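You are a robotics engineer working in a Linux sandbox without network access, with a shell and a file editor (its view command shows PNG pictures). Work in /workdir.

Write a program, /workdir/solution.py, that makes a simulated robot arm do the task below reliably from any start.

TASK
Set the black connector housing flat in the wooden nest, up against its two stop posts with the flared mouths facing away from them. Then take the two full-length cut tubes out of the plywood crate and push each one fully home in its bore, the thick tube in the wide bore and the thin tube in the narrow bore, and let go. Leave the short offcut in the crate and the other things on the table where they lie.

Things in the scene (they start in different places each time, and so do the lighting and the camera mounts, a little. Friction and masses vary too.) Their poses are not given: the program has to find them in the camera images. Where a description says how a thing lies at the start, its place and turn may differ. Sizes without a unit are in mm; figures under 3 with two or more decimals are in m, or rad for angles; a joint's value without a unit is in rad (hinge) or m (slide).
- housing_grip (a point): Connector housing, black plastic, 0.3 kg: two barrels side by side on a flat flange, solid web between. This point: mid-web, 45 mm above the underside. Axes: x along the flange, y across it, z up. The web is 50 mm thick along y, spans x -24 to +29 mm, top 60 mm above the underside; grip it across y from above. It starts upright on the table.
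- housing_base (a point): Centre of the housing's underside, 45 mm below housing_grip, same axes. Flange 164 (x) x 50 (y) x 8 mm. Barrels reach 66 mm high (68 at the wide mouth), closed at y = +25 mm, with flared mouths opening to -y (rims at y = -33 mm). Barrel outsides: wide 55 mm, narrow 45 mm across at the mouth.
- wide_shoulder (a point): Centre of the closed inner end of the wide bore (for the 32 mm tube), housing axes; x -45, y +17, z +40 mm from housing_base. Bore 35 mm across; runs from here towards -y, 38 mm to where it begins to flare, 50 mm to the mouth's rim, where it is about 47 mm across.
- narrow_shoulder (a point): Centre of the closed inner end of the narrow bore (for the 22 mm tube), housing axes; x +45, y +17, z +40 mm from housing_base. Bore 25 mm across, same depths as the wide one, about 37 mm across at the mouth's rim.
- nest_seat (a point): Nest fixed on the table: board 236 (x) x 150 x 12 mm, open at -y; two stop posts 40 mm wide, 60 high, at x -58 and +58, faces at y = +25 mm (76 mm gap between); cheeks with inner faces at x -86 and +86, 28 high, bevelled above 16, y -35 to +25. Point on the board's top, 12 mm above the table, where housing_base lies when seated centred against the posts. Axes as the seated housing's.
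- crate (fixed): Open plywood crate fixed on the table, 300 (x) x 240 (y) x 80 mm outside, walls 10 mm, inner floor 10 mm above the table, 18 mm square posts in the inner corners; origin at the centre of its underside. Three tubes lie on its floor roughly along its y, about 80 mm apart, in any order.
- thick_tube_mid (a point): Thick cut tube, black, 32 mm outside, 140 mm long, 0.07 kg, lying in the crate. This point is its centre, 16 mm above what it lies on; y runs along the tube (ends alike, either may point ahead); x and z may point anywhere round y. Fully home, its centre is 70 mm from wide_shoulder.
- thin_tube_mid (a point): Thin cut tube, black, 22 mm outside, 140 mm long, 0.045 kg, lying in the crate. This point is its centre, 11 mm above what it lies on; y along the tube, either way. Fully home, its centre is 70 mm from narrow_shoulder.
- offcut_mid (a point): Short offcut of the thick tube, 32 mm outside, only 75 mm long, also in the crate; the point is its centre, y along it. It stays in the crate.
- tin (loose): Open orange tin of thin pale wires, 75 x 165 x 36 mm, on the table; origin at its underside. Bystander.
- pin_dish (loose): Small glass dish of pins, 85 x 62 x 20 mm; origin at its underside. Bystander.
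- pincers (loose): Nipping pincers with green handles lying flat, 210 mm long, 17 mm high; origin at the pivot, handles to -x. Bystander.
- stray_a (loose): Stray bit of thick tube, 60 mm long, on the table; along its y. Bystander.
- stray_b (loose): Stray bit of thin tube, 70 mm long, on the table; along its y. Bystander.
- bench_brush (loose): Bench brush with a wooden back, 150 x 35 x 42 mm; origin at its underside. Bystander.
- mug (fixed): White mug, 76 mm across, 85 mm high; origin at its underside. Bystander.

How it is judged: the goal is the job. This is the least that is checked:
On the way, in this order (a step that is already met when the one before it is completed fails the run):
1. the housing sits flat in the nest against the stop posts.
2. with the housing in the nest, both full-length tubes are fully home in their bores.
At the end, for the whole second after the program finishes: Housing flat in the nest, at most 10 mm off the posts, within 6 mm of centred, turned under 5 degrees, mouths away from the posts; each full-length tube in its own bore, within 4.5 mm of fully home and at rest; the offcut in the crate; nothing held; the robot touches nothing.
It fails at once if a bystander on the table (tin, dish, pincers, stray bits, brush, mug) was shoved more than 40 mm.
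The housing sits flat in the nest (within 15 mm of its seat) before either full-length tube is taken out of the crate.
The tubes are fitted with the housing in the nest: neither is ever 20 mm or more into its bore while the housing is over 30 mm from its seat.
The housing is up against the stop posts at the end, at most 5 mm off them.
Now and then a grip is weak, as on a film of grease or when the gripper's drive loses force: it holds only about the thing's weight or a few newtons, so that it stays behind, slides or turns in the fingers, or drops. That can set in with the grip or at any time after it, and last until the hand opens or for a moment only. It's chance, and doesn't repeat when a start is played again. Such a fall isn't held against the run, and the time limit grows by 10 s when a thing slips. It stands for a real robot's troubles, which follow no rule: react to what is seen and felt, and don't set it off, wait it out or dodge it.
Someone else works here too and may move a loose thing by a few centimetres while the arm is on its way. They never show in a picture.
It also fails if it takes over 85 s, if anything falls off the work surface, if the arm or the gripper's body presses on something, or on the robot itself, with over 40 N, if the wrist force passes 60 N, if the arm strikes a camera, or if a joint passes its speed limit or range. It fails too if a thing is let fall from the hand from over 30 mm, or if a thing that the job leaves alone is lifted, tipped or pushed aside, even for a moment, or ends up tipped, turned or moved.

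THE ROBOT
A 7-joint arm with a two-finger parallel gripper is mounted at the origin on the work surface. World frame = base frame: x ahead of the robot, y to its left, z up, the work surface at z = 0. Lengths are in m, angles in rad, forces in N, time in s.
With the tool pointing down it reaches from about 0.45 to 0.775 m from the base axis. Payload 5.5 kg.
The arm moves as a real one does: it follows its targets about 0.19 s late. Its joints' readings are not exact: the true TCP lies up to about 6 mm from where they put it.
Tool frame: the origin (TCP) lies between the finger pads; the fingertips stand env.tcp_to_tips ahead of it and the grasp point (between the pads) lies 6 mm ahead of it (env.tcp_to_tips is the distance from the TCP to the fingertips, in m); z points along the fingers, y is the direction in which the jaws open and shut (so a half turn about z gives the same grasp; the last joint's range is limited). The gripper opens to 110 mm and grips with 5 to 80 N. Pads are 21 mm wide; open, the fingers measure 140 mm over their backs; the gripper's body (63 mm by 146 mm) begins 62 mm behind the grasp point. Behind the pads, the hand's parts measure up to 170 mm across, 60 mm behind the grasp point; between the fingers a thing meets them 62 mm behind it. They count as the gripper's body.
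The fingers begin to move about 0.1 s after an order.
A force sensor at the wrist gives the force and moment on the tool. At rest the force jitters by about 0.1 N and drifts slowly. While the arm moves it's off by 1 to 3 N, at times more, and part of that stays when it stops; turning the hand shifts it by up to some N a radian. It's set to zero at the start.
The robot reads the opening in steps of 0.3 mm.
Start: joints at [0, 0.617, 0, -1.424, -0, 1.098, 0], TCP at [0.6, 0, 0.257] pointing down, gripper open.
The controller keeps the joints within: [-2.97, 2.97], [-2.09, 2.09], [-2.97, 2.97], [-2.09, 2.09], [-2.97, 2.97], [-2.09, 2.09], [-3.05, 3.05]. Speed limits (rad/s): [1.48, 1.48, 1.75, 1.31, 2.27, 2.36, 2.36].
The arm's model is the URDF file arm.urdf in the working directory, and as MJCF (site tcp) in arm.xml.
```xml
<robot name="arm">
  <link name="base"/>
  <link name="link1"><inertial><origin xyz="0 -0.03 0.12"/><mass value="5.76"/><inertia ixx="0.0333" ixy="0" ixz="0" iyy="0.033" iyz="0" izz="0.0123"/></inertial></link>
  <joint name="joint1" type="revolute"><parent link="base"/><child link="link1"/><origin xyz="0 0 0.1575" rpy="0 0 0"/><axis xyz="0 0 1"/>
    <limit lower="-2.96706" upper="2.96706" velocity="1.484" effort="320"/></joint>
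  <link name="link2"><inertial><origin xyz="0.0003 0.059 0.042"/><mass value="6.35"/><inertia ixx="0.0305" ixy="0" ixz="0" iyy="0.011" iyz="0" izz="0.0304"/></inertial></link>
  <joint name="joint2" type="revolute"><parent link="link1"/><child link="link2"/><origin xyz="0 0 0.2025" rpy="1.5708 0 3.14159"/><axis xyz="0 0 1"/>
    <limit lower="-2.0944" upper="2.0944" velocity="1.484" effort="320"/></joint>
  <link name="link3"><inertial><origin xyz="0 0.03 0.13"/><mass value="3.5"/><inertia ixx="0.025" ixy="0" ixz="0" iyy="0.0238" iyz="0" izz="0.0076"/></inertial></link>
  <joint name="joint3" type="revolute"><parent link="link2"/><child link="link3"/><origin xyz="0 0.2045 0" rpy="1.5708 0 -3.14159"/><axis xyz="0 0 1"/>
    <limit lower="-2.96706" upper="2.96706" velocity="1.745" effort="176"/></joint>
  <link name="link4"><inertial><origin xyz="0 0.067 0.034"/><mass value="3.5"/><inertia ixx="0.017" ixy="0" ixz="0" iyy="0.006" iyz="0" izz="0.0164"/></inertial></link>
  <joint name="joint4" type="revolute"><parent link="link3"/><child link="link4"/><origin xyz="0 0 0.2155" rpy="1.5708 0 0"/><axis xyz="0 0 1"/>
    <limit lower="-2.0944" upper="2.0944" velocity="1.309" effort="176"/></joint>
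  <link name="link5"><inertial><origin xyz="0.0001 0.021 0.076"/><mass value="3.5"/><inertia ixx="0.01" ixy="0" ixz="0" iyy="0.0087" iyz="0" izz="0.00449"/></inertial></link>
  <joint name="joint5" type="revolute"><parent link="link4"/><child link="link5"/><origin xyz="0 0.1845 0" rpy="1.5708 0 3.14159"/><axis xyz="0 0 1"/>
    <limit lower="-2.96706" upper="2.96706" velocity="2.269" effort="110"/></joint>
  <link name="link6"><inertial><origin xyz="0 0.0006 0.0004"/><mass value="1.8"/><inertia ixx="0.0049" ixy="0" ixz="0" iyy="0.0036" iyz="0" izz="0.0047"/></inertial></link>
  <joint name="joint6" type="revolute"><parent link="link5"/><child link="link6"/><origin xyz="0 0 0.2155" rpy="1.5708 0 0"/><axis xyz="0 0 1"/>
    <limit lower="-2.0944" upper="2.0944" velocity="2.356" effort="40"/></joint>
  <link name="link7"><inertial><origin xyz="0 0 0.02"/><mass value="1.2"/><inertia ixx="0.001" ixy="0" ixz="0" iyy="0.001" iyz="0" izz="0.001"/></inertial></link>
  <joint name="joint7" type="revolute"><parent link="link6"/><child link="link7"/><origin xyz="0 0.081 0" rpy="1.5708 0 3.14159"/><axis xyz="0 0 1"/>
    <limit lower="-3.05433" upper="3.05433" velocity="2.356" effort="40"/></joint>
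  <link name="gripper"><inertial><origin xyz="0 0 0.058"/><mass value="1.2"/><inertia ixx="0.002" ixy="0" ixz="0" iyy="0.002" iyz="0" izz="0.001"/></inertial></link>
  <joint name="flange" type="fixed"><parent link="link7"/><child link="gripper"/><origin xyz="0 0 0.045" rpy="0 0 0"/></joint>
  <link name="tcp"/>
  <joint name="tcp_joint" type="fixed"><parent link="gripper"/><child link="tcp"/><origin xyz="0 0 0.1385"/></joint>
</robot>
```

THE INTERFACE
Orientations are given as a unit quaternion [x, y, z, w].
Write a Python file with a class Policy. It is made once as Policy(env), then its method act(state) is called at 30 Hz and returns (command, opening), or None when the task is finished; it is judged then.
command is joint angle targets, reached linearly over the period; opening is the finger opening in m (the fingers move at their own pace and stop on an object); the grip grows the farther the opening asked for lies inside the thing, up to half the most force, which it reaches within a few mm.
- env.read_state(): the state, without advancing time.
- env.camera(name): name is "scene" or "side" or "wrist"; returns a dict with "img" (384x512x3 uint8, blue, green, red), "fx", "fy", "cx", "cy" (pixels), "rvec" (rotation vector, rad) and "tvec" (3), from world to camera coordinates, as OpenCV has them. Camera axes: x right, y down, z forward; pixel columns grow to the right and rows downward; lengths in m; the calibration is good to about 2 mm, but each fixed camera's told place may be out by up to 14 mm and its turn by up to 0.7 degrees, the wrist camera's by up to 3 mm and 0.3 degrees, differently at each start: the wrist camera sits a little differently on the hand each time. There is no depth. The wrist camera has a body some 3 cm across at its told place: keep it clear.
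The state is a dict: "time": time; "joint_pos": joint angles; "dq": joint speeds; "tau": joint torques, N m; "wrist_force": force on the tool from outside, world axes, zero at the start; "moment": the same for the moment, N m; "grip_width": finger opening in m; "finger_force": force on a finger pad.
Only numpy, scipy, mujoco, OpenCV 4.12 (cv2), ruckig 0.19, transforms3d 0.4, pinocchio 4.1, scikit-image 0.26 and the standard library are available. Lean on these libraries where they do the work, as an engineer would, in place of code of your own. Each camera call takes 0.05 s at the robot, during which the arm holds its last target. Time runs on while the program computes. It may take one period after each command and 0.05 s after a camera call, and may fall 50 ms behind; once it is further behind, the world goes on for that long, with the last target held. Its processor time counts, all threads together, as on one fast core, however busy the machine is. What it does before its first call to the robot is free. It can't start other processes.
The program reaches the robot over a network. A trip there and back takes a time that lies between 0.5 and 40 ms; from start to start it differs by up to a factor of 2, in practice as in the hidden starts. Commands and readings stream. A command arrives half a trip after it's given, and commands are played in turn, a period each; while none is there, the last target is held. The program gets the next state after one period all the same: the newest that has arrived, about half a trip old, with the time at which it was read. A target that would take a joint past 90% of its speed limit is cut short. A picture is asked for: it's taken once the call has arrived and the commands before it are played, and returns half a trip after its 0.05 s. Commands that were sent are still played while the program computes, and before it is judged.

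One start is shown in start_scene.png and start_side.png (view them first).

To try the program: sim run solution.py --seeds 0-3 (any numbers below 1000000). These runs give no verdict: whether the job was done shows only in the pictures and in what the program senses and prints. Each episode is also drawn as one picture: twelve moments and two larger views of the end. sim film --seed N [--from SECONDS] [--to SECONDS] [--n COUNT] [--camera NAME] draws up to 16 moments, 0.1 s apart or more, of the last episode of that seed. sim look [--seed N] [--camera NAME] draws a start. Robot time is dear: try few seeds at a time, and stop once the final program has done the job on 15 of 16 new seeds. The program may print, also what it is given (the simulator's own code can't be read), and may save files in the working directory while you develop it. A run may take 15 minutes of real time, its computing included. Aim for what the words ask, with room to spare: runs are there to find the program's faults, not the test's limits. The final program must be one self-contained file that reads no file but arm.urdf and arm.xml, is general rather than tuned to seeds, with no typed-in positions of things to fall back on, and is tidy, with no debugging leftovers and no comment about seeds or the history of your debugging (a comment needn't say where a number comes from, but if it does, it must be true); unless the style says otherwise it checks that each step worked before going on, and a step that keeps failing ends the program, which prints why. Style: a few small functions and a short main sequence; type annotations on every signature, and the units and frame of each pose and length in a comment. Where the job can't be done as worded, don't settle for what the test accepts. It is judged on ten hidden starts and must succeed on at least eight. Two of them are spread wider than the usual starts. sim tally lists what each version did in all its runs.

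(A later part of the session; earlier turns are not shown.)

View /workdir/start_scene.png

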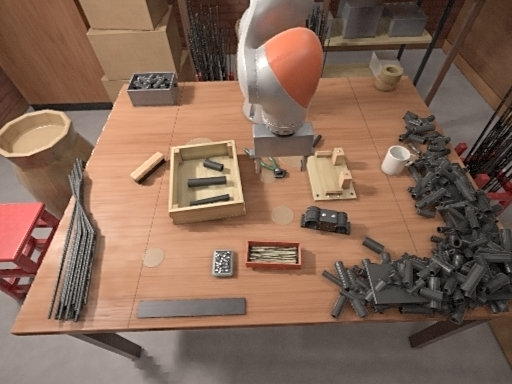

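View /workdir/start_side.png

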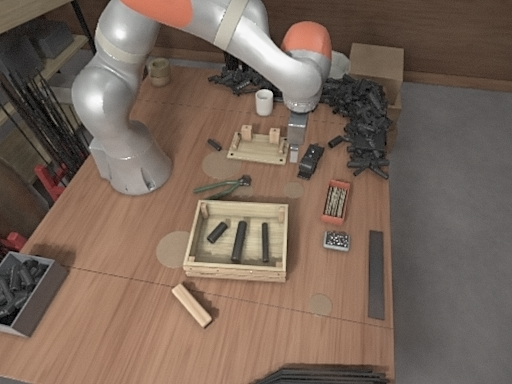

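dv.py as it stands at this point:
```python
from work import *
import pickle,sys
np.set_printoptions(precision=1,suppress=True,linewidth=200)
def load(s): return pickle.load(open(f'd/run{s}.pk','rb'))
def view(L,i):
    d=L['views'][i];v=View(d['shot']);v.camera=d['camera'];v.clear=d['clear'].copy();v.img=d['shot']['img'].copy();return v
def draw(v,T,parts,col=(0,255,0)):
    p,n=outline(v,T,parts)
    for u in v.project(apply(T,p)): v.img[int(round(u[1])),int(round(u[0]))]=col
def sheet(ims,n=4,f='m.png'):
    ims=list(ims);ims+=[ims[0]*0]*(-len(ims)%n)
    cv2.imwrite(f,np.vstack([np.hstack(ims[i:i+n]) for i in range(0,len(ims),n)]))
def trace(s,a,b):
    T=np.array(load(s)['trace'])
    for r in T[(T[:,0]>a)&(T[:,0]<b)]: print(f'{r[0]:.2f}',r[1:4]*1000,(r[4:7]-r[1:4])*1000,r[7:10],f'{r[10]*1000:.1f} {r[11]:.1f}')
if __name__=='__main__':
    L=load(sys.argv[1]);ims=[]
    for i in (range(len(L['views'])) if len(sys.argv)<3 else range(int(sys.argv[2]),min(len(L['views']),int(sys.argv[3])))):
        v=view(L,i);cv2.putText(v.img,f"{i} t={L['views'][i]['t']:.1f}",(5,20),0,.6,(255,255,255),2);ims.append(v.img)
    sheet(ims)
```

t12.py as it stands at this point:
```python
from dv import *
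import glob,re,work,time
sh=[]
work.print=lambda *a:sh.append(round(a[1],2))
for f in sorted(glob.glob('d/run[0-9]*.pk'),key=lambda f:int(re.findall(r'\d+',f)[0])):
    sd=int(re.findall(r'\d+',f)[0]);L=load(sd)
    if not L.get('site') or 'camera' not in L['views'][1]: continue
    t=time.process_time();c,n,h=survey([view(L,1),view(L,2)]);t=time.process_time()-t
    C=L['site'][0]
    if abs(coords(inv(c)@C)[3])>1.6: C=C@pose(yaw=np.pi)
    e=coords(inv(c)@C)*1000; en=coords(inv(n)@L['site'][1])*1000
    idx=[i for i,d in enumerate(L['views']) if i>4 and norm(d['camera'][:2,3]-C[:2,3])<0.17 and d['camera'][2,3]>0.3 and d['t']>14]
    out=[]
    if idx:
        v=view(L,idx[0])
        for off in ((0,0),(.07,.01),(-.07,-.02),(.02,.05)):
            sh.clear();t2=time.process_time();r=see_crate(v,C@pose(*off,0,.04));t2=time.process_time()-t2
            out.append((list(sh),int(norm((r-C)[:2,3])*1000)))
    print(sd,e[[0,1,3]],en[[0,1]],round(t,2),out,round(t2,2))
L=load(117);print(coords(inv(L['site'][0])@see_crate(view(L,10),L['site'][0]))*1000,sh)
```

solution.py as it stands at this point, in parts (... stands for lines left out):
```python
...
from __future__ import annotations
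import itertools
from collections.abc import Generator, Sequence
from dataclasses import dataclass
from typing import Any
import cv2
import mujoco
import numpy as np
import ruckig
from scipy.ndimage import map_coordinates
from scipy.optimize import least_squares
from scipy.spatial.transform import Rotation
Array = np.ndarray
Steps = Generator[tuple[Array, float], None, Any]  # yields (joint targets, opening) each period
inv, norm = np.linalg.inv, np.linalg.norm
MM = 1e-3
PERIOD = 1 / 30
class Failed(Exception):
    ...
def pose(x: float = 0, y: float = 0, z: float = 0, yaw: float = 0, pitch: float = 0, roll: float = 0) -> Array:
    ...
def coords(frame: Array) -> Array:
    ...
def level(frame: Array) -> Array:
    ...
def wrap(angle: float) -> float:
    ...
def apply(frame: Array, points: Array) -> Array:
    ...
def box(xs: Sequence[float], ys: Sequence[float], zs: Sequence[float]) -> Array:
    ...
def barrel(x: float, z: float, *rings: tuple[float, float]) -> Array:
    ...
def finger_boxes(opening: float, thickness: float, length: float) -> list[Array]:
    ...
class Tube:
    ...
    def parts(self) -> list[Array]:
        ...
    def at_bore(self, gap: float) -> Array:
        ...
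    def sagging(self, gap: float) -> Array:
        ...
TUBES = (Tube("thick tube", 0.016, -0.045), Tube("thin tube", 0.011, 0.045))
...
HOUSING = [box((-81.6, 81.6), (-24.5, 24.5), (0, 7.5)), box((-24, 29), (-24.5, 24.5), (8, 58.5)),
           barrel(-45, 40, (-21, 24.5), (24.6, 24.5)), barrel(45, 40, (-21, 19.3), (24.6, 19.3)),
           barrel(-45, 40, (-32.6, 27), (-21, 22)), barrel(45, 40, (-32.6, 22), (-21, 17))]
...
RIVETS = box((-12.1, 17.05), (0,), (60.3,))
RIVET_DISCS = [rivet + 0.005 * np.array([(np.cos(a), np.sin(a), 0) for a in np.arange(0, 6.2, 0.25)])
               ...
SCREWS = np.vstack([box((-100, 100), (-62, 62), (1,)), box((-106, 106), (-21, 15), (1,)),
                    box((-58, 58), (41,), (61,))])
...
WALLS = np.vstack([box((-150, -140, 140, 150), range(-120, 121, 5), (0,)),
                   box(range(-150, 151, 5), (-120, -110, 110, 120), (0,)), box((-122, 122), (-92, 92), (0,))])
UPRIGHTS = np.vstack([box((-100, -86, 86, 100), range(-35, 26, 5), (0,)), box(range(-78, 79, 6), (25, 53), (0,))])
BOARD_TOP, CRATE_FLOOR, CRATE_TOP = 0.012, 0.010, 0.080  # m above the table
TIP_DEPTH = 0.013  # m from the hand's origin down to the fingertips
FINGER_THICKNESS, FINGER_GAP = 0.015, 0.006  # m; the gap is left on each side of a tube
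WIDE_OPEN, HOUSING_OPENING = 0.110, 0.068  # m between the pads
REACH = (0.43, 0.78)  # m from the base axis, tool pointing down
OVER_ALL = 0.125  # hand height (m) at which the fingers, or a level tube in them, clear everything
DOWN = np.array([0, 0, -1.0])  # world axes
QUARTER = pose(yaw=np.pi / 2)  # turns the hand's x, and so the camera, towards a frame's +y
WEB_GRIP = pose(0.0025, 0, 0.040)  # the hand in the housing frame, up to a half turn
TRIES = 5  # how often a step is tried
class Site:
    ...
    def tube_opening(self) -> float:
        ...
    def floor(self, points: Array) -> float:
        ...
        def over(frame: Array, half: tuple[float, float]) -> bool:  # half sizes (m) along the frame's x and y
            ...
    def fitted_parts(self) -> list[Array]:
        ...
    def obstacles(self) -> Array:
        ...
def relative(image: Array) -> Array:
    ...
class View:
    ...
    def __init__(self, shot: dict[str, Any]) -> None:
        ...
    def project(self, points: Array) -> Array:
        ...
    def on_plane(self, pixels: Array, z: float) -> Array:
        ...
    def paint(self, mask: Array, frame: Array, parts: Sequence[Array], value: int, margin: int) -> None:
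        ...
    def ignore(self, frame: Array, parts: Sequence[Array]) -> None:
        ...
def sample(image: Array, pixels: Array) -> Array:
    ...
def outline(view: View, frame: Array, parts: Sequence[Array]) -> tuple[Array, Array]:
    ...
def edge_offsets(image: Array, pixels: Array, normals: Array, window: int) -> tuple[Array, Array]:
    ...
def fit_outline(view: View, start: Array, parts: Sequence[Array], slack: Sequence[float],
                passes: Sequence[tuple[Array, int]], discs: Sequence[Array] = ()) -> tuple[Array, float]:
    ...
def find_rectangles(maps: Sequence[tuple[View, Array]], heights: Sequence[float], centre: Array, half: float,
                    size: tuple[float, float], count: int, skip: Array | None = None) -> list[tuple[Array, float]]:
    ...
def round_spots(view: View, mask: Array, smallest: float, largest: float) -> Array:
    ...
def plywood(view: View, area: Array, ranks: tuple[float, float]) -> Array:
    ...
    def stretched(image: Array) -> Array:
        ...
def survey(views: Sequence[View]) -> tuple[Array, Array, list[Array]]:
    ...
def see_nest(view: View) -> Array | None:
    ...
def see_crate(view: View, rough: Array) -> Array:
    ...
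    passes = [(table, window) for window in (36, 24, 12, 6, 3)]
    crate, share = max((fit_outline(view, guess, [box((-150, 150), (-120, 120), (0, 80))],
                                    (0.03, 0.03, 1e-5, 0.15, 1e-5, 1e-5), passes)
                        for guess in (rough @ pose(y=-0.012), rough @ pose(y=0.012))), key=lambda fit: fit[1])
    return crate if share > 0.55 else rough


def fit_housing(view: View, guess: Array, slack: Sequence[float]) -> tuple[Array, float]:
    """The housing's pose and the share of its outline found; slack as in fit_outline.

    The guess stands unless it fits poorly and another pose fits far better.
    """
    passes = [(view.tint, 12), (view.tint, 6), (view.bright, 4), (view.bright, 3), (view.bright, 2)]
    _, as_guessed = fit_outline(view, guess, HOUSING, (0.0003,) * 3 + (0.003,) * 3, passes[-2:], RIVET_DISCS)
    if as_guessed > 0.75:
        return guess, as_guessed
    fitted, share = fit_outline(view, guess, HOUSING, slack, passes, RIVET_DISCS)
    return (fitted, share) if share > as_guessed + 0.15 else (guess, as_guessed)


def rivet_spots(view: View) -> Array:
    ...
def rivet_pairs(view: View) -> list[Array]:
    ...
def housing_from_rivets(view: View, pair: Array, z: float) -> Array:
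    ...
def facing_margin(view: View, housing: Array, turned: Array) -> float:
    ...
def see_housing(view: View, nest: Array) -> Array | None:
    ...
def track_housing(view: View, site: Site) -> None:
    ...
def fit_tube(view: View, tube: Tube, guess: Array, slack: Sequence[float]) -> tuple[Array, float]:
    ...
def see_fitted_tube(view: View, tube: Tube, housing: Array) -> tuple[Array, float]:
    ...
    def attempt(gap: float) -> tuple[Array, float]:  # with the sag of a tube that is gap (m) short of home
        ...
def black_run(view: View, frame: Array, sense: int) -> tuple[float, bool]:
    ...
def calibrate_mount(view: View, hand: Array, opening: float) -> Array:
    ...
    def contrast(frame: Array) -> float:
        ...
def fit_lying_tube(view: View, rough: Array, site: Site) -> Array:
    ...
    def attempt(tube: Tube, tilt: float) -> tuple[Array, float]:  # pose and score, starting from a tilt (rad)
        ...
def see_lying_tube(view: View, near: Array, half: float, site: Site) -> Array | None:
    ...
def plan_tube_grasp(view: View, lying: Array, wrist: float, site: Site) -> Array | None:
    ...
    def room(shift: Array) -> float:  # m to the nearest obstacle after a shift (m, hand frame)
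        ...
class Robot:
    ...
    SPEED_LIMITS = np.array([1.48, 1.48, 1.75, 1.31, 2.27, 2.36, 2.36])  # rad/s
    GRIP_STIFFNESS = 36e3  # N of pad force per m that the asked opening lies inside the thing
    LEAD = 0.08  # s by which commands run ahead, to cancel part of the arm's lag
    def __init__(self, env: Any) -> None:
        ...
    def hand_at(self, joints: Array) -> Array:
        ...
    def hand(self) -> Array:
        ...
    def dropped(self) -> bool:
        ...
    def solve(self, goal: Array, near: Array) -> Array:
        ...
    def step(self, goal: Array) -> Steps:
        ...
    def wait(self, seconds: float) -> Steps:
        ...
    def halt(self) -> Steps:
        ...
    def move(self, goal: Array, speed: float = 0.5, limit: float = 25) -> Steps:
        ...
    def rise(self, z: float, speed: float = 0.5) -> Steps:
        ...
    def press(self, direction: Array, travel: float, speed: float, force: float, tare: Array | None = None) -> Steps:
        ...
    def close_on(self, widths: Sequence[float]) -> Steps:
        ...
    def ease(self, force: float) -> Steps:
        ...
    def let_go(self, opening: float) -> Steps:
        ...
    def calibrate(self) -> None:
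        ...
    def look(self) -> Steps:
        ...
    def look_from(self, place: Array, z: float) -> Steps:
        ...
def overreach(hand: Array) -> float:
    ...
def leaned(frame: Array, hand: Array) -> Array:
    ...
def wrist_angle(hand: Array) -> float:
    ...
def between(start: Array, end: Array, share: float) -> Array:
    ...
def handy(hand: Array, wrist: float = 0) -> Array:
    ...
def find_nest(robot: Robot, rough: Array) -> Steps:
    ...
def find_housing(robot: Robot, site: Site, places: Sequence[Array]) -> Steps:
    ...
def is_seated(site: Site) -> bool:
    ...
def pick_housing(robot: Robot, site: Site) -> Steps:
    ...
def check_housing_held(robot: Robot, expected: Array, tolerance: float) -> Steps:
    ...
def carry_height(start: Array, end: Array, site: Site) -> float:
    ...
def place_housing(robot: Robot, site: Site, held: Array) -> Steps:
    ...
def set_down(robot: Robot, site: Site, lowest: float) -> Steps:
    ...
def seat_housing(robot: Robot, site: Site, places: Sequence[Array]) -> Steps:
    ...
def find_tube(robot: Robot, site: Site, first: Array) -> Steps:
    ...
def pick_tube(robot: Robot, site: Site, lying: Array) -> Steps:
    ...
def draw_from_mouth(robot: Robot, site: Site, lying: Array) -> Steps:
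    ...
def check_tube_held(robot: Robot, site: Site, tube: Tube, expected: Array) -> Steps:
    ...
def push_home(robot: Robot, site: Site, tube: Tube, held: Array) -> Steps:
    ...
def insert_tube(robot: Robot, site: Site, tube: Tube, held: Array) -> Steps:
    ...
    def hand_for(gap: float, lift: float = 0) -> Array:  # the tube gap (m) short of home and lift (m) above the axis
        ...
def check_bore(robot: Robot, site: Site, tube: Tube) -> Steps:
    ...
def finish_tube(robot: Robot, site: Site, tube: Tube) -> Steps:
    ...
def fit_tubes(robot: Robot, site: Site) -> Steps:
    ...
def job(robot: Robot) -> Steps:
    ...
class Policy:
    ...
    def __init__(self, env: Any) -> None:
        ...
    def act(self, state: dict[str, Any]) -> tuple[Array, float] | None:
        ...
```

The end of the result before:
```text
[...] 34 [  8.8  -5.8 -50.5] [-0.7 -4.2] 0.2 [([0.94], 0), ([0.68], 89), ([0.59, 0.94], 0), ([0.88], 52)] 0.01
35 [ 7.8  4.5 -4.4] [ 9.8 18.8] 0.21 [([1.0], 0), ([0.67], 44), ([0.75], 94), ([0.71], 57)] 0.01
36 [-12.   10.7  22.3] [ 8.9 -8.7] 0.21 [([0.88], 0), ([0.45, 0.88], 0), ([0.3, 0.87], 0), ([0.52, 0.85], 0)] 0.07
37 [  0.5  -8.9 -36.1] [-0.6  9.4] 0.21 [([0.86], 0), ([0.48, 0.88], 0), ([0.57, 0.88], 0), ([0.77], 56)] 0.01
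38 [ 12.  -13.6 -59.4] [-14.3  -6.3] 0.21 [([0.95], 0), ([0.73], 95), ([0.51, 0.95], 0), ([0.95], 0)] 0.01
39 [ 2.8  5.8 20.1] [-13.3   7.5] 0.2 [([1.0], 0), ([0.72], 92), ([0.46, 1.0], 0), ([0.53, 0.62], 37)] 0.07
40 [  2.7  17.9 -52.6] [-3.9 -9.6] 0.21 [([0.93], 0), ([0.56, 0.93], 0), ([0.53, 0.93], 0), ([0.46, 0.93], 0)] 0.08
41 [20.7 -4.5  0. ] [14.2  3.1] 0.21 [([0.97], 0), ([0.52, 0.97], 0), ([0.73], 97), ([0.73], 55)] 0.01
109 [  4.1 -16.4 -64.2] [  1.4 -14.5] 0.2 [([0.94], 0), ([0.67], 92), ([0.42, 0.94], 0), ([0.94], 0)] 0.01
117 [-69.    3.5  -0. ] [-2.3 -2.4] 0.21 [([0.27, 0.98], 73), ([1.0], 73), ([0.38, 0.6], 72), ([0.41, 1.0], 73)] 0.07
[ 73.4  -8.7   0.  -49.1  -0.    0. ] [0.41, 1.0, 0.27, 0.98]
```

```bash
cd /workdir && python - <<'EOF'
s = open('work.py').read()
a=s[s.index('    for shifts in (box((0,), (-12, 12)'):s.index('def fit_housing(')]
s=s.replace(a,'''    shifts = box((-80, -40, 0, 40, 80), (-45, -15, 15, 45), (0,))  # crate frame
    fits = [fit_outline(view, rough @ pose(*shift), body, slack, passes) for shift in shifts]
    crate, share = max(fits, key=lambda fit: fit[1] - 0.1 * norm((fit[0] - rough)[:2, 3]) / 0.080)
    print("crate share", share)  #D
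    return crate if share > 0.6 else rough


''').replace('from the outer edge of its rim, sought near the rough pose and then farther off.','from the outer edge of its rim; of two like fits, the one nearer to the rough pose wins.')
open('work.py','w').write(s)
EOF
python t12.py | sed 's/\] 0.2[0-9]* /] /' | cut -c1-170
```

```text
2 [ -7.9  15.8 -50.3] [5.5 9.9] [([0.69], 1), ([0.71], 1), ([0.69], 1), ([0.75], 1)] 0.08
3 [-0.2  7.8 10.7] [  1.7 -11.5] [([0.6], 35), ([0.6], 35), ([0.62], 98), ([0.61], 35)] 0.08
4 [-13.7  -2.1 -49.6] [14.6  6.6] [([0.73], 2), ([0.74], 94), ([0.73], 2), ([0.77], 2)] 0.08
5 [-11.9   8.2   9.7] [14.4  4.5] [([0.69], 3), ([0.69], 3), ([0.69], 3), ([0.69], 3)] 0.08
6 [0.  8.6 0. ] [-1.   0.9] [] 0.08
7 [-11.5   8.1  -2.7] [15.6 -5.9] [([1.0], 0), ([1.0], 0), ([1.0], 1), ([1.0], 0)] 0.09
8 [10.4  4.3 29.3] [  3.7 -10.9] [([1.0], 1), ([1.0], 1), ([1.0], 1), ([1.0], 1)] 0.09
9 [ 14.2 -13.5 -14.2] [14.4  6. ] [([1.0], 1), ([1.0], 1), ([1.0], 1), ([1.0], 1)] 0.09
10 [-12.5  17.  -27. ] [-3.9 11.1] [([1.0], 2), ([1.0], 2), ([1.0], 2), ([1.0], 2)] 0.08
11 [ -4.1   8.2 -65.4] [ 8.1 10.2] [([0.99], 1), ([1.0], 1), ([0.99], 1), ([1.0], 1)] 0.09
12 [-10.9   8.1 -19.2] [-1.1 -8.5] [([0.99], 0), ([0.99], 0), ([0.99], 0), ([0.99], 0)] 0.09
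13 [-16.9   6.5   4.1] [13.1 -3.6] [([1.0], 2), ([1.0], 2), ([1.0], 2), ([1.0], 2)] 0.08
14 [-0.3 -1.3 -8.5] [15.7 -3.7] [([1.0], 0), ([1.0], 0), ([1.0], 0), ([1.0], 0)] 0.08
16 [0. 0. 0.] [ 0.7 -8.3] 0.19 [] 0.08
17 [ 14.1  -6.3 -49.5] [6.  1.7] [([0.98], 0), ([0.98], 0), ([0.98], 0), ([0.98], 0)] 0.08
19 [ -3.2   4.9 -24.3] [12.7  3.3] [([1.0], 0), ([1.0], 0), ([1.0], 0), ([1.0], 0)] 0.09
20 [-1.   1.8 -2. ] [-1.2 11.9] [([0.99], 0), ([0.99], 0), ([0.99], 0), ([0.96], 1)] 0.09
22 [ 11.2 -11.1 -31.3] [12.1 -9.8] [([0.88], 0), ([0.9], 0), ([0.88], 0), ([0.88], 0)] 0.09
23 [-13.4   1.8 -41.9] [11.5 -1.7] [([0.97], 0), ([0.95], 0), ([0.98], 0), ([0.97], 0)] 0.09
24 [  2.2 -24.   -6.7] [-4.1 -5.7] 0.19 [([1.0], 14), ([1.0], 23), ([1.0], 23), ([1.0], 23)] 0.08
25 [  3.3 -16.4 -64.5] [ 9.6 10.2] [([0.94], 0), ([0.94], 0), ([0.94], 0), ([0.95], 0)] 0.09
26 [  4.7  -7.7 -37.1] [-8.4  2.4] [([0.87], 0), ([0.88], 0), ([0.88], 0), ([0.88], 0)] 0.09
27 [-4.7 11.3 25.6] [-4.   6.1] [([0.87], 0), ([0.87], 0), ([0.88], 0), ([0.87], 0)] 0.09
28 [ -7.4  10.6 -65.6] [ 6.9 -7.9] [([0.93], 0), ([0.93], 0), ([0.93], 0), ([0.93], 0)] 0.08
29 [-5.4 10.1 10.1] [-1.3 13.9] [([0.85], 0), ([0.85], 0), ([0.86], 0), ([0.84], 0)] 0.08
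30 [ -4.7  -8.2 -69.3] [-4.7  4. ] [([0.89], 0), ([0.9], 0), ([0.89], 0), ([0.93], 0)] 0.08
31 [ 19.1  -0.3 -19.9] [25.8 12.6] [([0.98], 0), ([0.98], 0), ([0.98], 0), ([0.98], 0)] 0.08
32 [ 13.6 -15.3 -65.6] [ 8.  -4.2] [([0.95], 0), ([0.94], 0), ([0.95], 0), ([0.94], 0)] 0.09
33 [-10.5  12.    2.2] [8.  5.9] [([0.82], 65), ([1.0], 6), ([0.81], 65), ([0.53], 53)] 0.08
34 [  8.8  -5.8 -50.5] [-0.7 -4.2] [([0.94], 0), ([0.94], 0), ([0.94], 0), ([0.95], 0)] 0.09
35 [ 7.8  4.5 -4.4] [ 9.8 18.8] [([1.0], 0), ([1.0], 0), ([1.0], 0), ([0.99], 0)] 0.08
36 [-12.   10.7  22.3] [ 8.9 -8.7] [([0.88], 0), ([0.89], 0), ([0.87], 0), ([0.86], 0)] 0.08
37 [  0.5  -8.9 -36.1] [-0.6  9.4] [([0.86], 0), ([0.88], 0), ([0.88], 0), ([0.88], 0)] 0.08
38 [ 12.  -13.6 -59.4] [-14.3  -6.3] [([0.95], 0), ([0.95], 0), ([0.95], 0), ([0.95], 0)] 0.08
39 [ 2.8  5.8 20.1] [-13.3   7.5] [([1.0], 0), ([1.0], 0), ([1.0], 0), ([1.0], 0)] 0.08
40 [  2.7  17.9 -52.6] [-3.9 -9.6] [([0.93], 0), ([0.93], 0), ([0.93], 0), ([0.93], 0)] 0.09
41 [20.7 -4.5  0. ] [14.2  3.1] [([0.97], 0), ([0.97], 0), ([0.97], 0), ([0.97], 0)] 0.08
109 [  4.1 -16.4 -64.2] [  1.4 -14.5] [([0.94], 0), ([0.93], 0), ([0.94], 0), ([0.94], 0)] 0.09
117 [-69.    3.5  -0. ] [-2.3 -2.4] [([0.98], 73), ([1.0], 73), ([0.6], 72), ([1.0], 73)] 0.09
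[ 73.4  -8.7   0.  -49.1  -0.    0. ] [1.0, 0.98]
```

```bash
cd /workdir && cat > t13.py <<'EOF'
from dv import *
ims=[]
for sd in (3,24,33):
    L=load(sd);C=L['site'][0]
    idx=[i for i,d in enumerate(L['views']) if i>4 and norm(d['camera'][:2,3]-C[:2,3])<0.17 and d['camera'][2,3]>0.3 and d['t']>14]
    print(sd,[(i,round(L['views'][i]['t'],1),L['views'][i]['camera'][:3,3]*1000) for i in idx],C[:3,3]*1000)
    v=view(L,idx[0]);B=[box((-150,150),(-120,120),(0,80))]
    r=see_crate(v,C@pose(0,0,0,.04));draw(v,C,B,(0,0,255));draw(v,r,B);ims.append(v.img)
sheet(ims,3)
EOF
python t13.py
```

View /workdir/m.png

```text
3 [(10, 15.7, array([ 503.9, -399.3,  383.8])), (16, 29.3, array([ 509. , -271.8,  383.8])), (18, 31.9, array([ 598.4, -297.7,  383.8])), (20, 34.4, array([ 599. , -297. ,  383.8])), (22, 36.9, array([ 598.8, -296.9,  383.8])), (24, 39.4, array([ 598.9, -297. ,  383.8])), (26, 41.9, array([ 598.9, -296.9,  383.8]))] [ 501.6 -342.1    0.5]
crate share 0.6022727272727273
24 [(10, 19.1, array([ 454.1, -211.1,  386. ])), (29, 60.8, array([ 456.9, -223.1,  386. ]))] [ 452.9 -298.3    4.7]
crate share 1.0
33 [(10, 17.7, array([542.7, -74.9, 385.4]))] [ 545.8 -150.     4.8]
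crate share 0.8181818181818182
```

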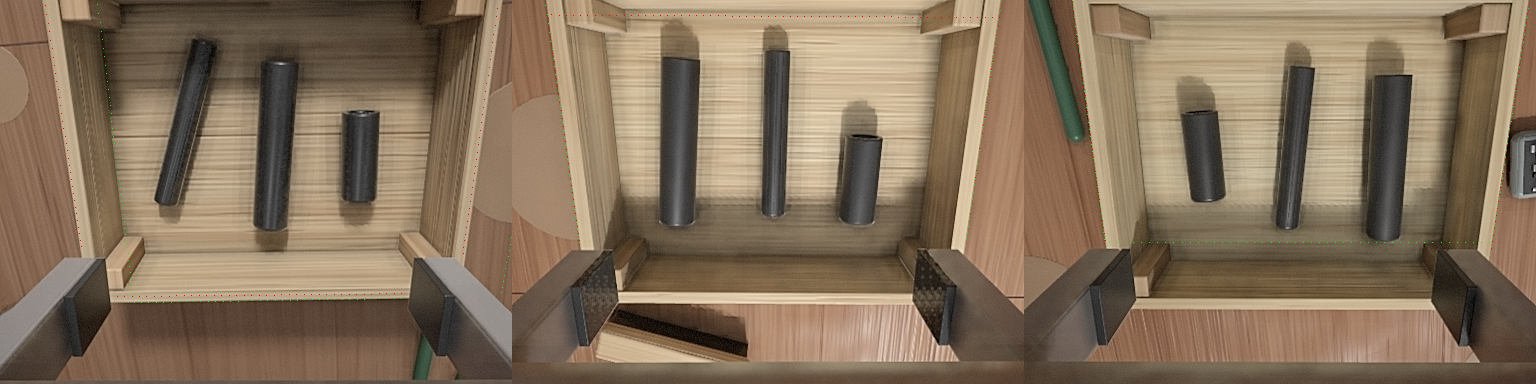

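```bash
cd /workdir && python - <<'EOF'
s = open('work.py').read()
a=s[s.index('    shifts = box((-80, -40, 0, 40, 80), (-45'):s.index('def fit_housing(')]
s=s.replace(a,'''    shifts = box((-80, -40, 0, 40, 80), (-12, 12), (0,))  # crate frame
    fits = [fit_outline(view, rough @ pose(*shift), body, slack, passes) for shift in shifts]
    scored = [(crate, share - 0.2 * (norm((crate - rough)[:2, 3]) > 0.030)) for crate, share in fits]
    print("crate share", max(score for _, score in scored))  #D
    return max([(rough, 0.55), *scored], key=lambda fit: fit[1])[0]


''').replace('from the outer edge of its rim; of two like fits, the one nearer to the rough pose wins.','from the outer edge of its rim; far from the rough pose, only a much better fit counts.')
open('work.py','w').write(s)
EOF
sed -i 's/for off in ((0,0),(.07,.01),(-.07,-.02),(.02,.05)):/for off in (None,(.07,.01),(-.07,-.01),(.015,-.015)):/; s/r=see_crate(v,C@pose(\*off,0,.04))/r=see_crate(v,pose(z=C[2,3])@c if off is None else C@pose(*off,0,.04))/' t12.py; python t12.py | cut -c1-170
```

```text
2 [ -7.9  15.8 -50.3] [5.5 9.9] 0.2 [([np.float64(0.69)], 1), ([np.float64(0.56)], 89), ([np.float64(0.58)], 95), ([np.float64(0.69)], 1)] 0.04
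3 [-0.2  7.8 10.7] [  1.7 -11.5] 0.21 [([np.float64(0.51)], 7), ([np.float64(0.45)], 70), ([np.float64(0.62)], 98), ([np.float64(0.68)], 5)] 0.04
4 [-13.7  -2.1 -49.6] [14.6  6.6] 0.2 [([np.float64(0.73)], 2), ([np.float64(0.74)], 94), ([np.float64(0.57)], 93), ([np.float64(0.73)], 2)] 0.04
5 [-11.9   8.2   9.7] [14.4  4.5] 0.21 [([np.float64(0.69)], 3), ([np.float64(0.49)], 70), ([np.float64(0.52)], 70), ([np.float64(0.69)], 3)] 0.05
6 [0.  8.6 0. ] [-1.   0.9] 0.22 [] 0.05
7 [-11.5   8.1  -2.7] [15.6 -5.9] 0.21 [([np.float64(1.0)], 1), ([np.float64(0.8)], 0), ([np.float64(0.8)], 0), ([np.float64(1.0)], 1)] 0.04
8 [10.4  4.3 29.3] [  3.7 -10.9] 0.21 [([np.float64(1.0)], 1), ([np.float64(0.8)], 1), ([np.float64(0.8)], 1), ([np.float64(1.0)], 1)] 0.04
9 [ 14.2 -13.5 -14.2] [14.4  6. ] 0.2 [([np.float64(1.0)], 1), ([np.float64(0.8)], 1), ([np.float64(0.8)], 1), ([np.float64(1.0)], 1)] 0.04
10 [-12.5  17.  -27. ] [-3.9 11.1] 0.19 [([np.float64(1.0)], 2), ([np.float64(0.8)], 2), ([np.float64(0.8)], 2), ([np.float64(1.0)], 2)] 0.04
11 [ -4.1   8.2 -65.4] [ 8.1 10.2] 0.21 [([np.float64(0.96)], 1), ([np.float64(0.8)], 1), ([np.float64(0.79)], 1), ([np.float64(0.96)], 1)] 0.04
12 [-10.9   8.1 -19.2] [-1.1 -8.5] 0.2 [([np.float64(0.99)], 0), ([np.float64(0.79)], 0), ([np.float64(0.79)], 0), ([np.float64(0.99)], 0)] 0.04
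13 [-16.9   6.5   4.1] [13.1 -3.6] 0.22 [([np.float64(1.0)], 2), ([np.float64(0.8)], 2), ([np.float64(0.8)], 2), ([np.float64(0.99)], 2)] 0.04
14 [-0.3 -1.3 -8.5] [15.7 -3.7] 0.21 [([np.float64(1.0)], 0), ([np.float64(0.8)], 0), ([np.float64(0.8)], 0), ([np.float64(1.0)], 0)] 0.04
16 [0. 0. 0.] [ 0.7 -8.3] 0.2 [] 0.04
17 [ 14.1  -6.3 -49.5] [6.  1.7] 0.21 [([np.float64(0.98)], 0), ([np.float64(0.78)], 0), ([np.float64(0.78)], 0), ([np.float64(0.98)], 0)] 0.04
19 [ -3.2   4.9 -24.3] [12.7  3.3] 0.21 [([np.float64(1.0)], 0), ([np.float64(0.8)], 0), ([np.float64(0.8)], 0), ([np.float64(1.0)], 0)] 0.04
20 [-1.   1.8 -2. ] [-1.2 11.9] 0.21 [([np.float64(0.99)], 0), ([np.float64(0.79)], 0), ([np.float64(0.79)], 0), ([np.float64(0.99)], 0)] 0.04
22 [ 11.2 -11.1 -31.3] [12.1 -9.8] 0.2 [([np.float64(0.88)], 0), ([np.float64(0.7)], 0), ([np.float64(0.68)], 0), ([np.float64(0.88)], 0)] 0.04
23 [-13.4   1.8 -41.9] [11.5 -1.7] 0.21 [([np.float64(0.97)], 0), ([np.float64(0.75)], 0), ([np.float64(0.78)], 0), ([np.float64(0.97)], 0)] 0.04
24 [  2.2 -24.   -6.7] [-4.1 -5.7] 0.19 [([np.float64(1.0)], 12), ([np.float64(0.8)], 23), ([np.float64(0.32)], 70), ([np.float64(0.53)], 21)] 0.04
25 [  3.3 -16.4 -64.5] [ 9.6 10.2] 0.2 [([np.float64(0.94)], 0), ([np.float64(0.74)], 0), ([np.float64(0.74)], 0), ([np.float64(0.94)], 0)] 0.05
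26 [  4.7  -7.7 -37.1] [-8.4  2.4] 0.2 [([np.float64(0.87)], 0), ([np.float64(0.68)], 0), ([np.float64(0.67)], 0), ([np.float64(0.87)], 0)] 0.04
27 [-4.7 11.3 25.6] [-4.   6.1] 0.2 [([np.float64(0.88)], 0), ([np.float64(0.67)], 0), ([np.float64(0.68)], 0), ([np.float64(0.88)], 0)] 0.04
28 [ -7.4  10.6 -65.6] [ 6.9 -7.9] 0.21 [([np.float64(0.93)], 0), ([np.float64(0.73)], 0), ([np.float64(0.73)], 0), ([np.float64(0.93)], 0)] 0.04
29 [-5.4 10.1 10.1] [-1.3 13.9] 0.21 [([np.float64(0.85)], 0), ([np.float64(0.65)], 0), ([np.float64(0.65)], 0), ([np.float64(0.85)], 0)] 0.04
30 [ -4.7  -8.2 -69.3] [-4.7  4. ] 0.2 [([np.float64(0.89)], 0), ([np.float64(0.7)], 0), ([np.float64(0.69)], 0), ([np.float64(0.88)], 0)] 0.05
31 [ 19.1  -0.3 -19.9] [25.8 12.6] 0.2 [([np.float64(0.98)], 0), ([np.float64(0.78)], 0), ([np.float64(0.78)], 0), ([np.float64(0.98)], 0)] 0.04
32 [ 13.6 -15.3 -65.6] [ 8.  -4.2] 0.2 [([np.float64(0.94)], 0), ([np.float64(0.74)], 0), ([np.float64(0.75)], 0), ([np.float64(0.95)], 0)] 0.04
33 [-10.5  12.    2.2] [8.  5.9] 0.21 [([np.float64(1.0)], 0), ([np.float64(0.8)], 5), ([np.float64(0.46)], 70), ([np.float64(1.0)], 4)] 0.04
34 [  8.8  -5.8 -50.5] [-0.7 -4.2] 0.21 [([np.float64(0.94)], 0), ([np.float64(0.74)], 0), ([np.float64(0.74)], 0), ([np.float64(0.94)], 0)] 0.05
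35 [ 7.8  4.5 -4.4] [ 9.8 18.8] 0.21 [([np.float64(1.0)], 0), ([np.float64(0.8)], 0), ([np.float64(0.8)], 0), ([np.float64(1.0)], 0)] 0.04
36 [-12.   10.7  22.3] [ 8.9 -8.7] 0.2 [([np.float64(0.89)], 0), ([np.float64(0.68)], 0), ([np.float64(0.67)], 0), ([np.float64(0.89)], 0)] 0.04
37 [  0.5  -8.9 -36.1] [-0.6  9.4] 0.2 [([np.float64(0.87)], 0), ([np.float64(0.68)], 0), ([np.float64(0.67)], 0), ([np.float64(0.87)], 0)] 0.04
38 [ 12.  -13.6 -59.4] [-14.3  -6.3] 0.2 [([np.float64(0.95)], 0), ([np.float64(0.75)], 0), ([np.float64(0.75)], 0), ([np.float64(0.95)], 0)] 0.05
39 [ 2.8  5.8 20.1] [-13.3   7.5] 0.21 [([np.float64(1.0)], 0), ([np.float64(0.8)], 0), ([np.float64(0.8)], 0), ([np.float64(1.0)], 0)] 0.04
40 [  2.7  17.9 -52.6] [-3.9 -9.6] 0.21 [([np.float64(0.93)], 0), ([np.float64(0.73)], 0), ([np.float64(0.73)], 0), ([np.float64(0.93)], 0)] 0.04
41 [20.7 -4.5  0. ] [14.2  3.1] 0.21 [([np.float64(0.97)], 0), ([np.float64(0.77)], 0), ([np.float64(0.77)], 0), ([np.float64(0.97)], 0)] 0.05
109 [  4.1 -16.4 -64.2] [  1.4 -14.5] 0.21 [([np.float64(0.94)], 0), ([np.float64(0.73)], 0), ([np.float64(0.74)], 0), ([np.float64(0.94)], 0)] 0.04
117 [-69.    3.5  -0. ] [-2.3 -2.4] 0.21 [([np.float64(0.98)], 73), ([np.float64(1.0)], 73), ([np.float64(0.56)], 95), ([np.float64(0.78)], 73)] 0.04
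[ 73.4  -8.7  -0.  -49.2  -0.    0. ] [np.float64(0.78), np.float64(0.78)]
```

```bash
cd /workdir && grep -v '#D$' work.py > solution.py && awk 'length>120' solution.py; sim run solution.py --seeds 117,120-124 | grep -v "printed\|drawn" | cut -c1-220
```

```text
seed 117: ran (44.98 s, 0.44 s of it while the program computed)
  peaks (forces smoothed over 0.04 s; joint_speed as a share of its limit): {'wrist_N': 25.83, 'joint_speed': 0.7}; upsets: ['housing was moved 29 mm at 0.8 s']
    done: the housing is seated and both tubes are home
seed 120: ran (46.63 s, 0.5 s of it while the program computed)
  peaks (forces smoothed over 0.04 s; joint_speed as a share of its limit): {'wrist_N': 22.73, 'joint_speed': 0.7}
    done: the housing is seated and both tubes are home
seed 121: ran (46.28 s, 0.33 s of it while the program computed)
  peaks (forces smoothed over 0.04 s; joint_speed as a share of its limit): {'wrist_N': 23.83, 'joint_speed': 0.7}; upsets: ['housing was moved 15 mm at 3.3 s']
    done: the housing is seated and both tubes are home
seed 122: ran (45.24 s, 0.32 s of it while the program computed)
  peaks (forces smoothed over 0.04 s; joint_speed as a share of its limit): {'wrist_N': 23.89, 'joint_speed': 0.7}; upsets: ['housing was moved 25 mm at 3.3 s']
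    done: the housing is seated and both tubes are home
seed 123: ran (47.95 s, 0.36 s of it while the program computed)
  peaks (forces smoothed over 0.04 s; joint_speed as a share of its limit): {'wrist_N': 20.69, 'joint_speed': 0.7}; upsets: ['housing was moved 18 mm at 0.8 s']
    done: the housing is seated and both tubes are home
seed 124: ran (46.75 s, 0.36 s of it while the program computed)
  peaks (forces smoothed over 0.04 s; joint_speed as a share of its limit): {'wrist_N': 21.33, 'joint_speed': 0.7}
    done: the housing is seated and both tubes are home
6 run
```

```bash
cd /workdir && sim run solution.py --seeds 125-130 | grep -v "printed\|drawn" | cut -c1-220
```

```text
seed 125: ran (46.43 s, 0.33 s of it while the program computed)
  peaks (forces smoothed over 0.04 s; joint_speed as a share of its limit): {'wrist_N': 22.53, 'joint_speed': 0.7}; upsets: ['housing was moved 32 mm at 0.8 s']
    done: the housing is seated and both tubes are home
seed 126: ran (65.42 s, 0.39 s of it while the program computed)
  peaks (forces smoothed over 0.04 s; joint_speed as a share of its limit): {'wrist_N': 24.53, 'joint_speed': 0.7}; upsets: ['housing was moved 18 mm at 2.3 s']
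    the housing was missed or has slipped
    the housing was missed or has slipped
    done: the housing is seated and both tubes are home
seed 127: ran (46.06 s, 0.39 s of it while the program computed)
  peaks (forces smoothed over 0.04 s; joint_speed as a share of its limit): {'wrist_N': 23.36, 'joint_speed': 0.7}
    done: the housing is seated and both tubes are home
seed 128: ran (43.28 s, 0.33 s of it while the program computed)
  peaks (forces smoothed over 0.04 s; joint_speed as a share of its limit): {'wrist_N': 25.44, 'joint_speed': 0.7}
    done: the housing is seated and both tubes are home
seed 129: ran (46.59 s, 0.33 s of it while the program computed)
  peaks (forces smoothed over 0.04 s; joint_speed as a share of its limit): {'wrist_N': 22.83, 'joint_speed': 0.7}
    done: the housing is seated and both tubes are home
seed 130: ran (45.33 s, 0.39 s of it while the program computed)
  peaks (forces smoothed over 0.04 s; joint_speed as a share of its limit): {'wrist_N': 22.29, 'joint_speed': 0.7}; upsets: ['housing was moved 34 mm at 0.8 s']
    done: the housing is seated and both tubes are home
6 run
```

```bash
cd /workdir && sim run solution.py --seeds 131-135 | grep -v "printed\|drawn" | cut -c1-220; sim tally | tail -7 | cut -c1-250; python - <<'EOF'
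import cv2,glob,numpy as np,os
ims=[]
for s in range(120,136):
    f=max(glob.glob(f'/workdir/pics/film_*_{s}.png'),key=os.path.getmtime)
    im=cv2.resize(cv2.imread(f)[675:],None,fx=.42,fy=.42,interpolation=cv2.INTER_AREA)
    cv2.putText(im,str(s),(200,180),0,.7,(255,255,255),2);ims.append(im)
cv2.imwrite('/workdir/m.png',np.vstack([np.hstack(ims[i:i+4]) for i in range(0,16,4)]))
EOF
ls -t pics/film_*_126.png
```

View /workdir/m.png

```text
seed 131: ran (46.2 s, 0.36 s of it while the program computed)
  peaks (forces smoothed over 0.04 s; joint_speed as a share of its limit): {'wrist_N': 20.81, 'joint_speed': 0.7}
    done: the housing is seated and both tubes are home
seed 132: ran (47.42 s, 0.32 s of it while the program computed)
  peaks (forces smoothed over 0.04 s; joint_speed as a share of its limit): {'wrist_N': 22.11, 'joint_speed': 0.7}
    done: the housing is seated and both tubes are home
seed 133: ran (46.89 s, 0.54 s of it while the program computed)
  peaks (forces smoothed over 0.04 s; joint_speed as a share of its limit): {'wrist_N': 26.43, 'joint_speed': 0.7}; upsets: ['housing was moved 21 mm at 0.8 s']
    done: the housing is seated and both tubes are home
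seed 134: ran (47.41 s, 0.32 s of it while the program computed)
  peaks (forces smoothed over 0.04 s; joint_speed as a share of its limit): {'wrist_N': 25.06, 'joint_speed': 0.7}; upsets: ['housing was moved 31 mm at 4.0 s']
    done: the housing is seated and both tubes are home
seed 135: ran (45.75 s, 0.36 s of it while the program computed)
  peaks (forces smoothed over 0.04 s; joint_speed as a share of its limit): {'wrist_N': 24.65, 'joint_speed': 0.7}
    done: the housing is seated and both tubes are home
5 run
version 14, dev.py: 3 runs, on seeds 39-41; peak wrist force 27 N, highest fall 7 mm, largest shift of a thing to be left alone 0 mm
version 15, solution.py: 4 runs, on seeds 100-103; peak wrist force 25 N, highest fall 1 mm, largest shift of a thing to be left alone 0 mm
version 16, solution.py: 10 runs, on seeds 104-113; peak wrist force 26 N, highest fall 1 mm, largest shift of a thing to be left alone 0 mm
version 17, dev.py: 1 runs, on seeds 109; peak wrist force 26 N, highest fall 1 mm, largest shift of a thing to be left alone 0 mm
version 18, solution.py: 5 runs, on seeds 114-118; peak wrist force 26 N, highest fall 1 mm, largest shift of a thing to be left alone 0 mm
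version 19, dev.py: 1 runs, on seeds 117; peak wrist force 25 N, highest fall 0 mm, largest shift of a thing to be left alone 0 mm
version 20, solution.py as it stands: 17 runs, on seeds 117,120-135; peak wrist force 26 N, highest fall 1 mm, largest shift of a thing to be left alone 0 mm
pics/film_111_126.png
```

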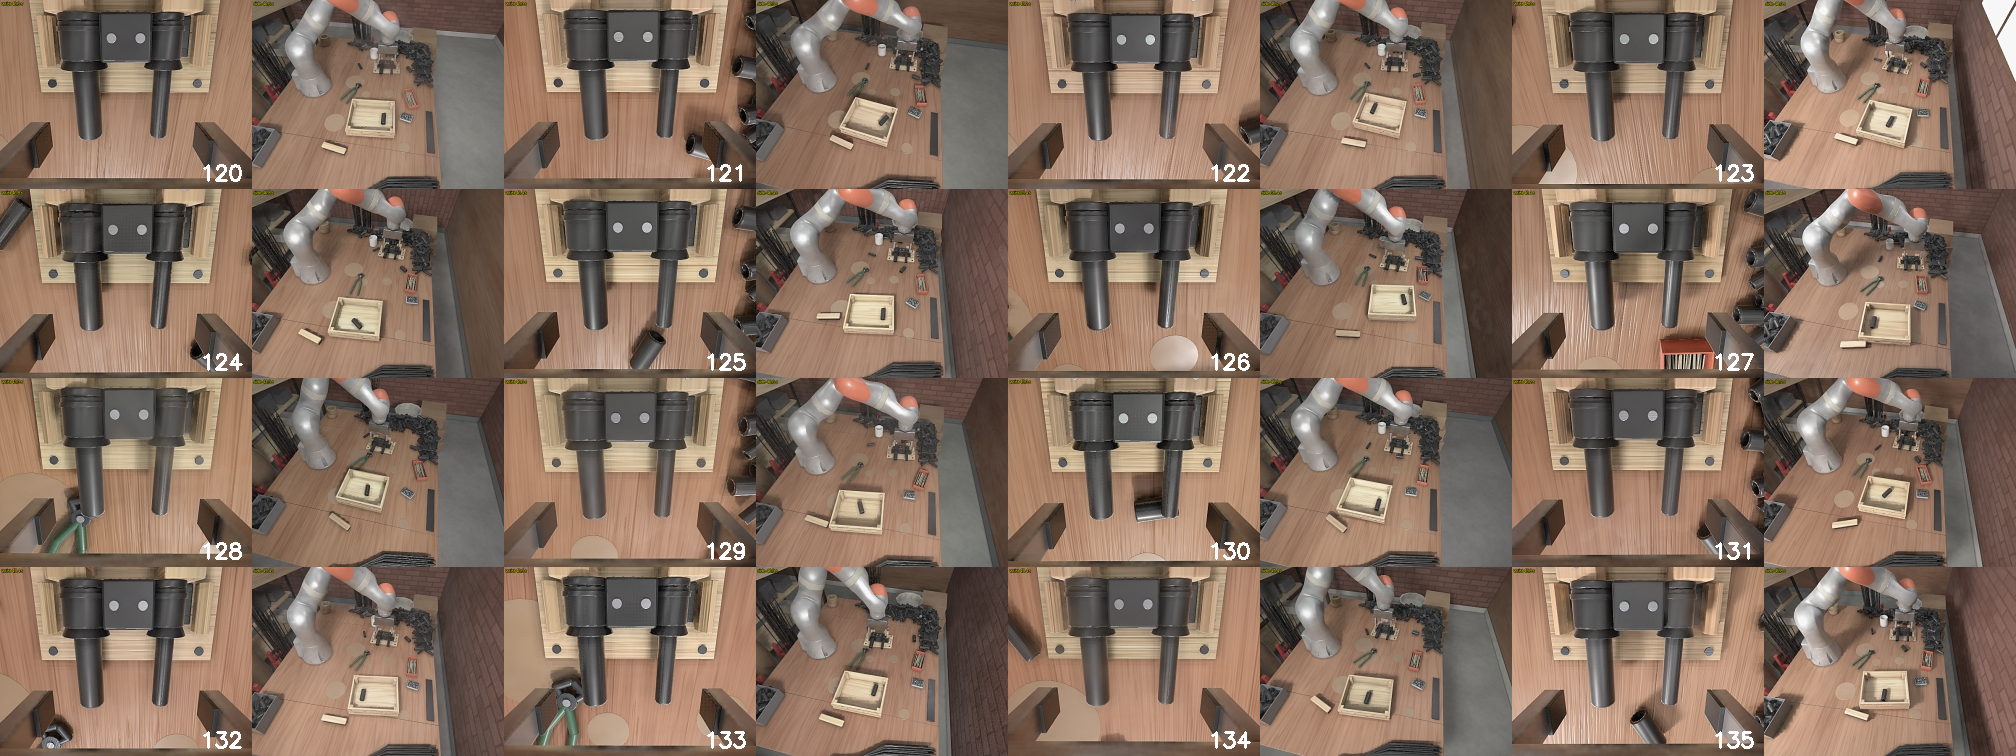

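```bash
cd /workdir && cp "$(sim film --seed 126 --from 5 --to 26 --n 16 --camera wrist | sed 's/picture: //')" m.png; wc -l solution.py; grep -nE "#D|seed|debug|open\(|from_xml" solution.py
```

View /workdir/m.png

```text
1065 solution.py
558:        self.model = mujoco.MjModel.from_xml_path("arm.xml")
```

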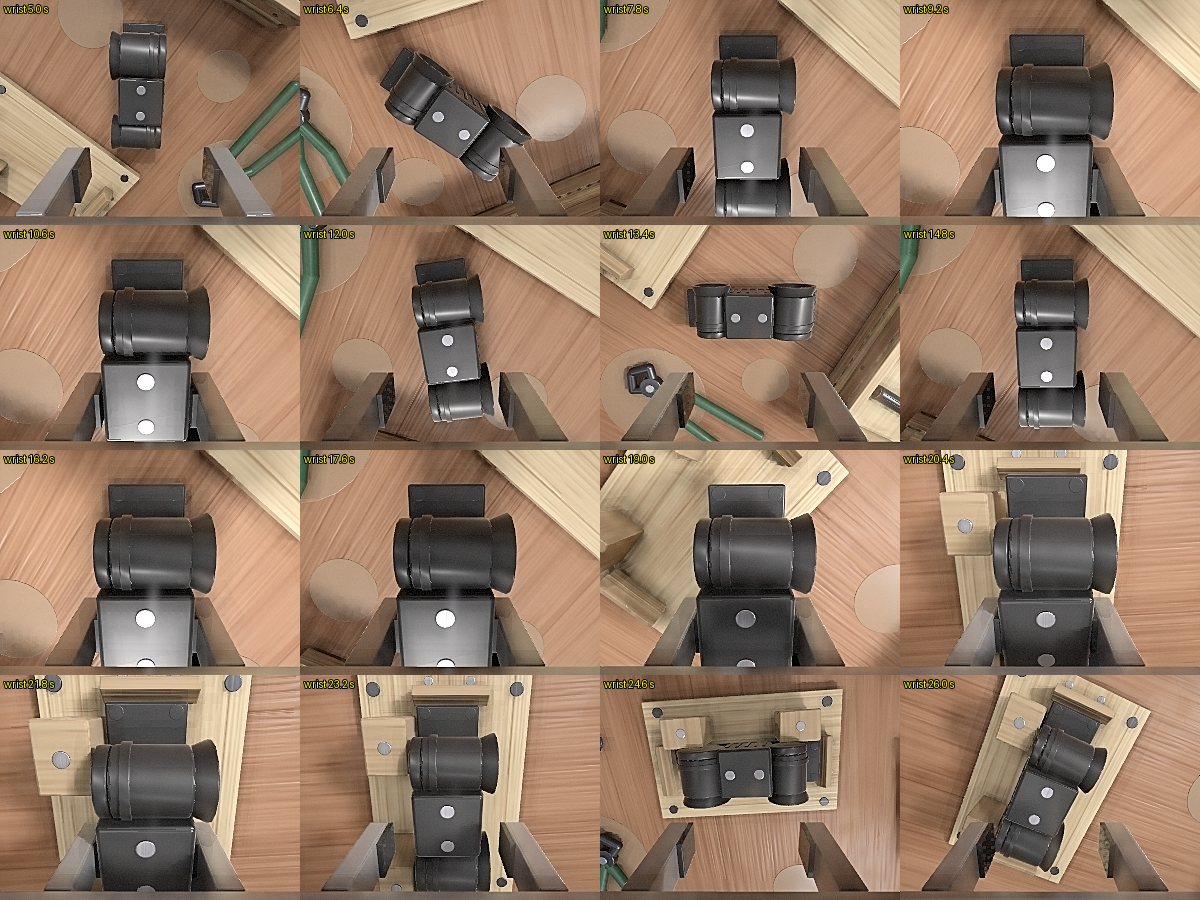

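```bash
cd /workdir && cp "$(sim film --seed 126 --from 19.2 --to 23.7 --n 16 --camera wrist | sed 's/picture: //')" m.png
```

View /workdir/m.png

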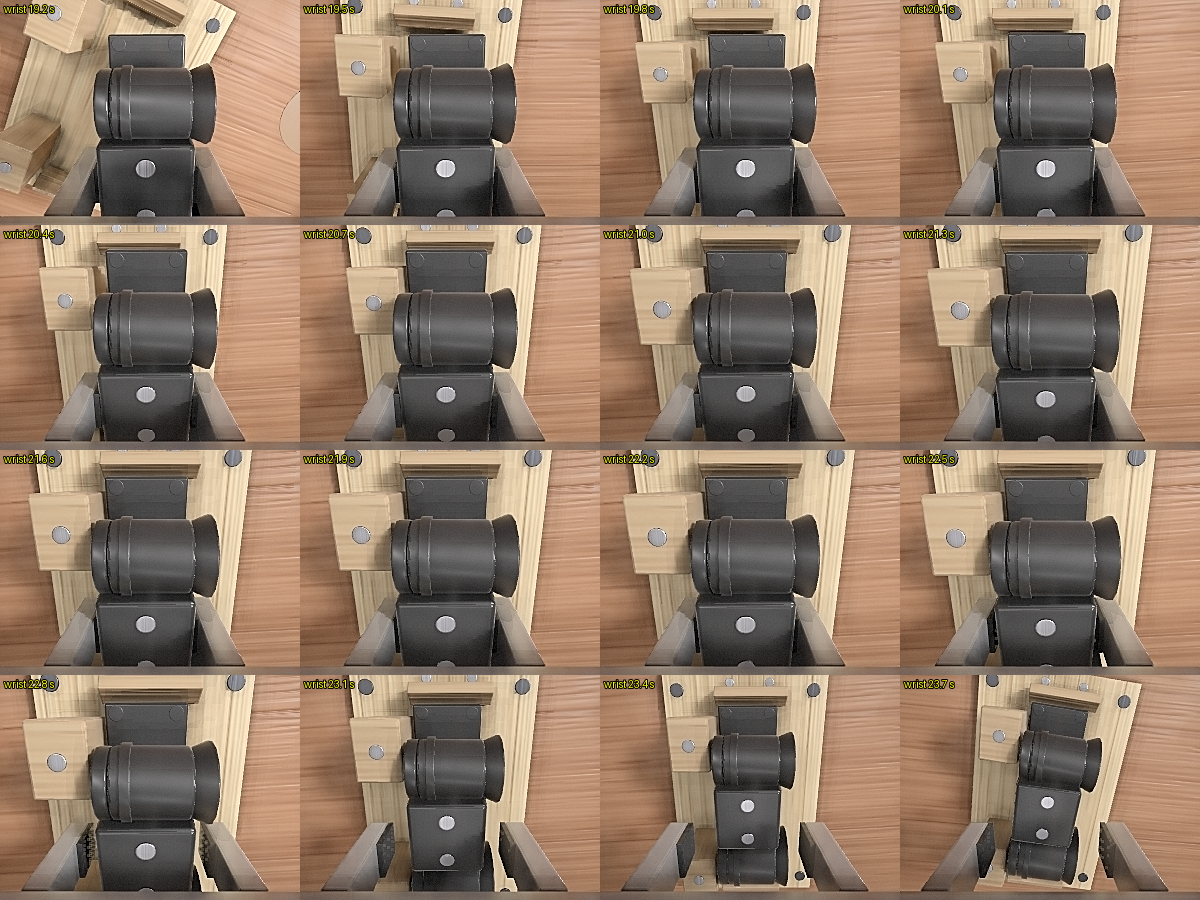

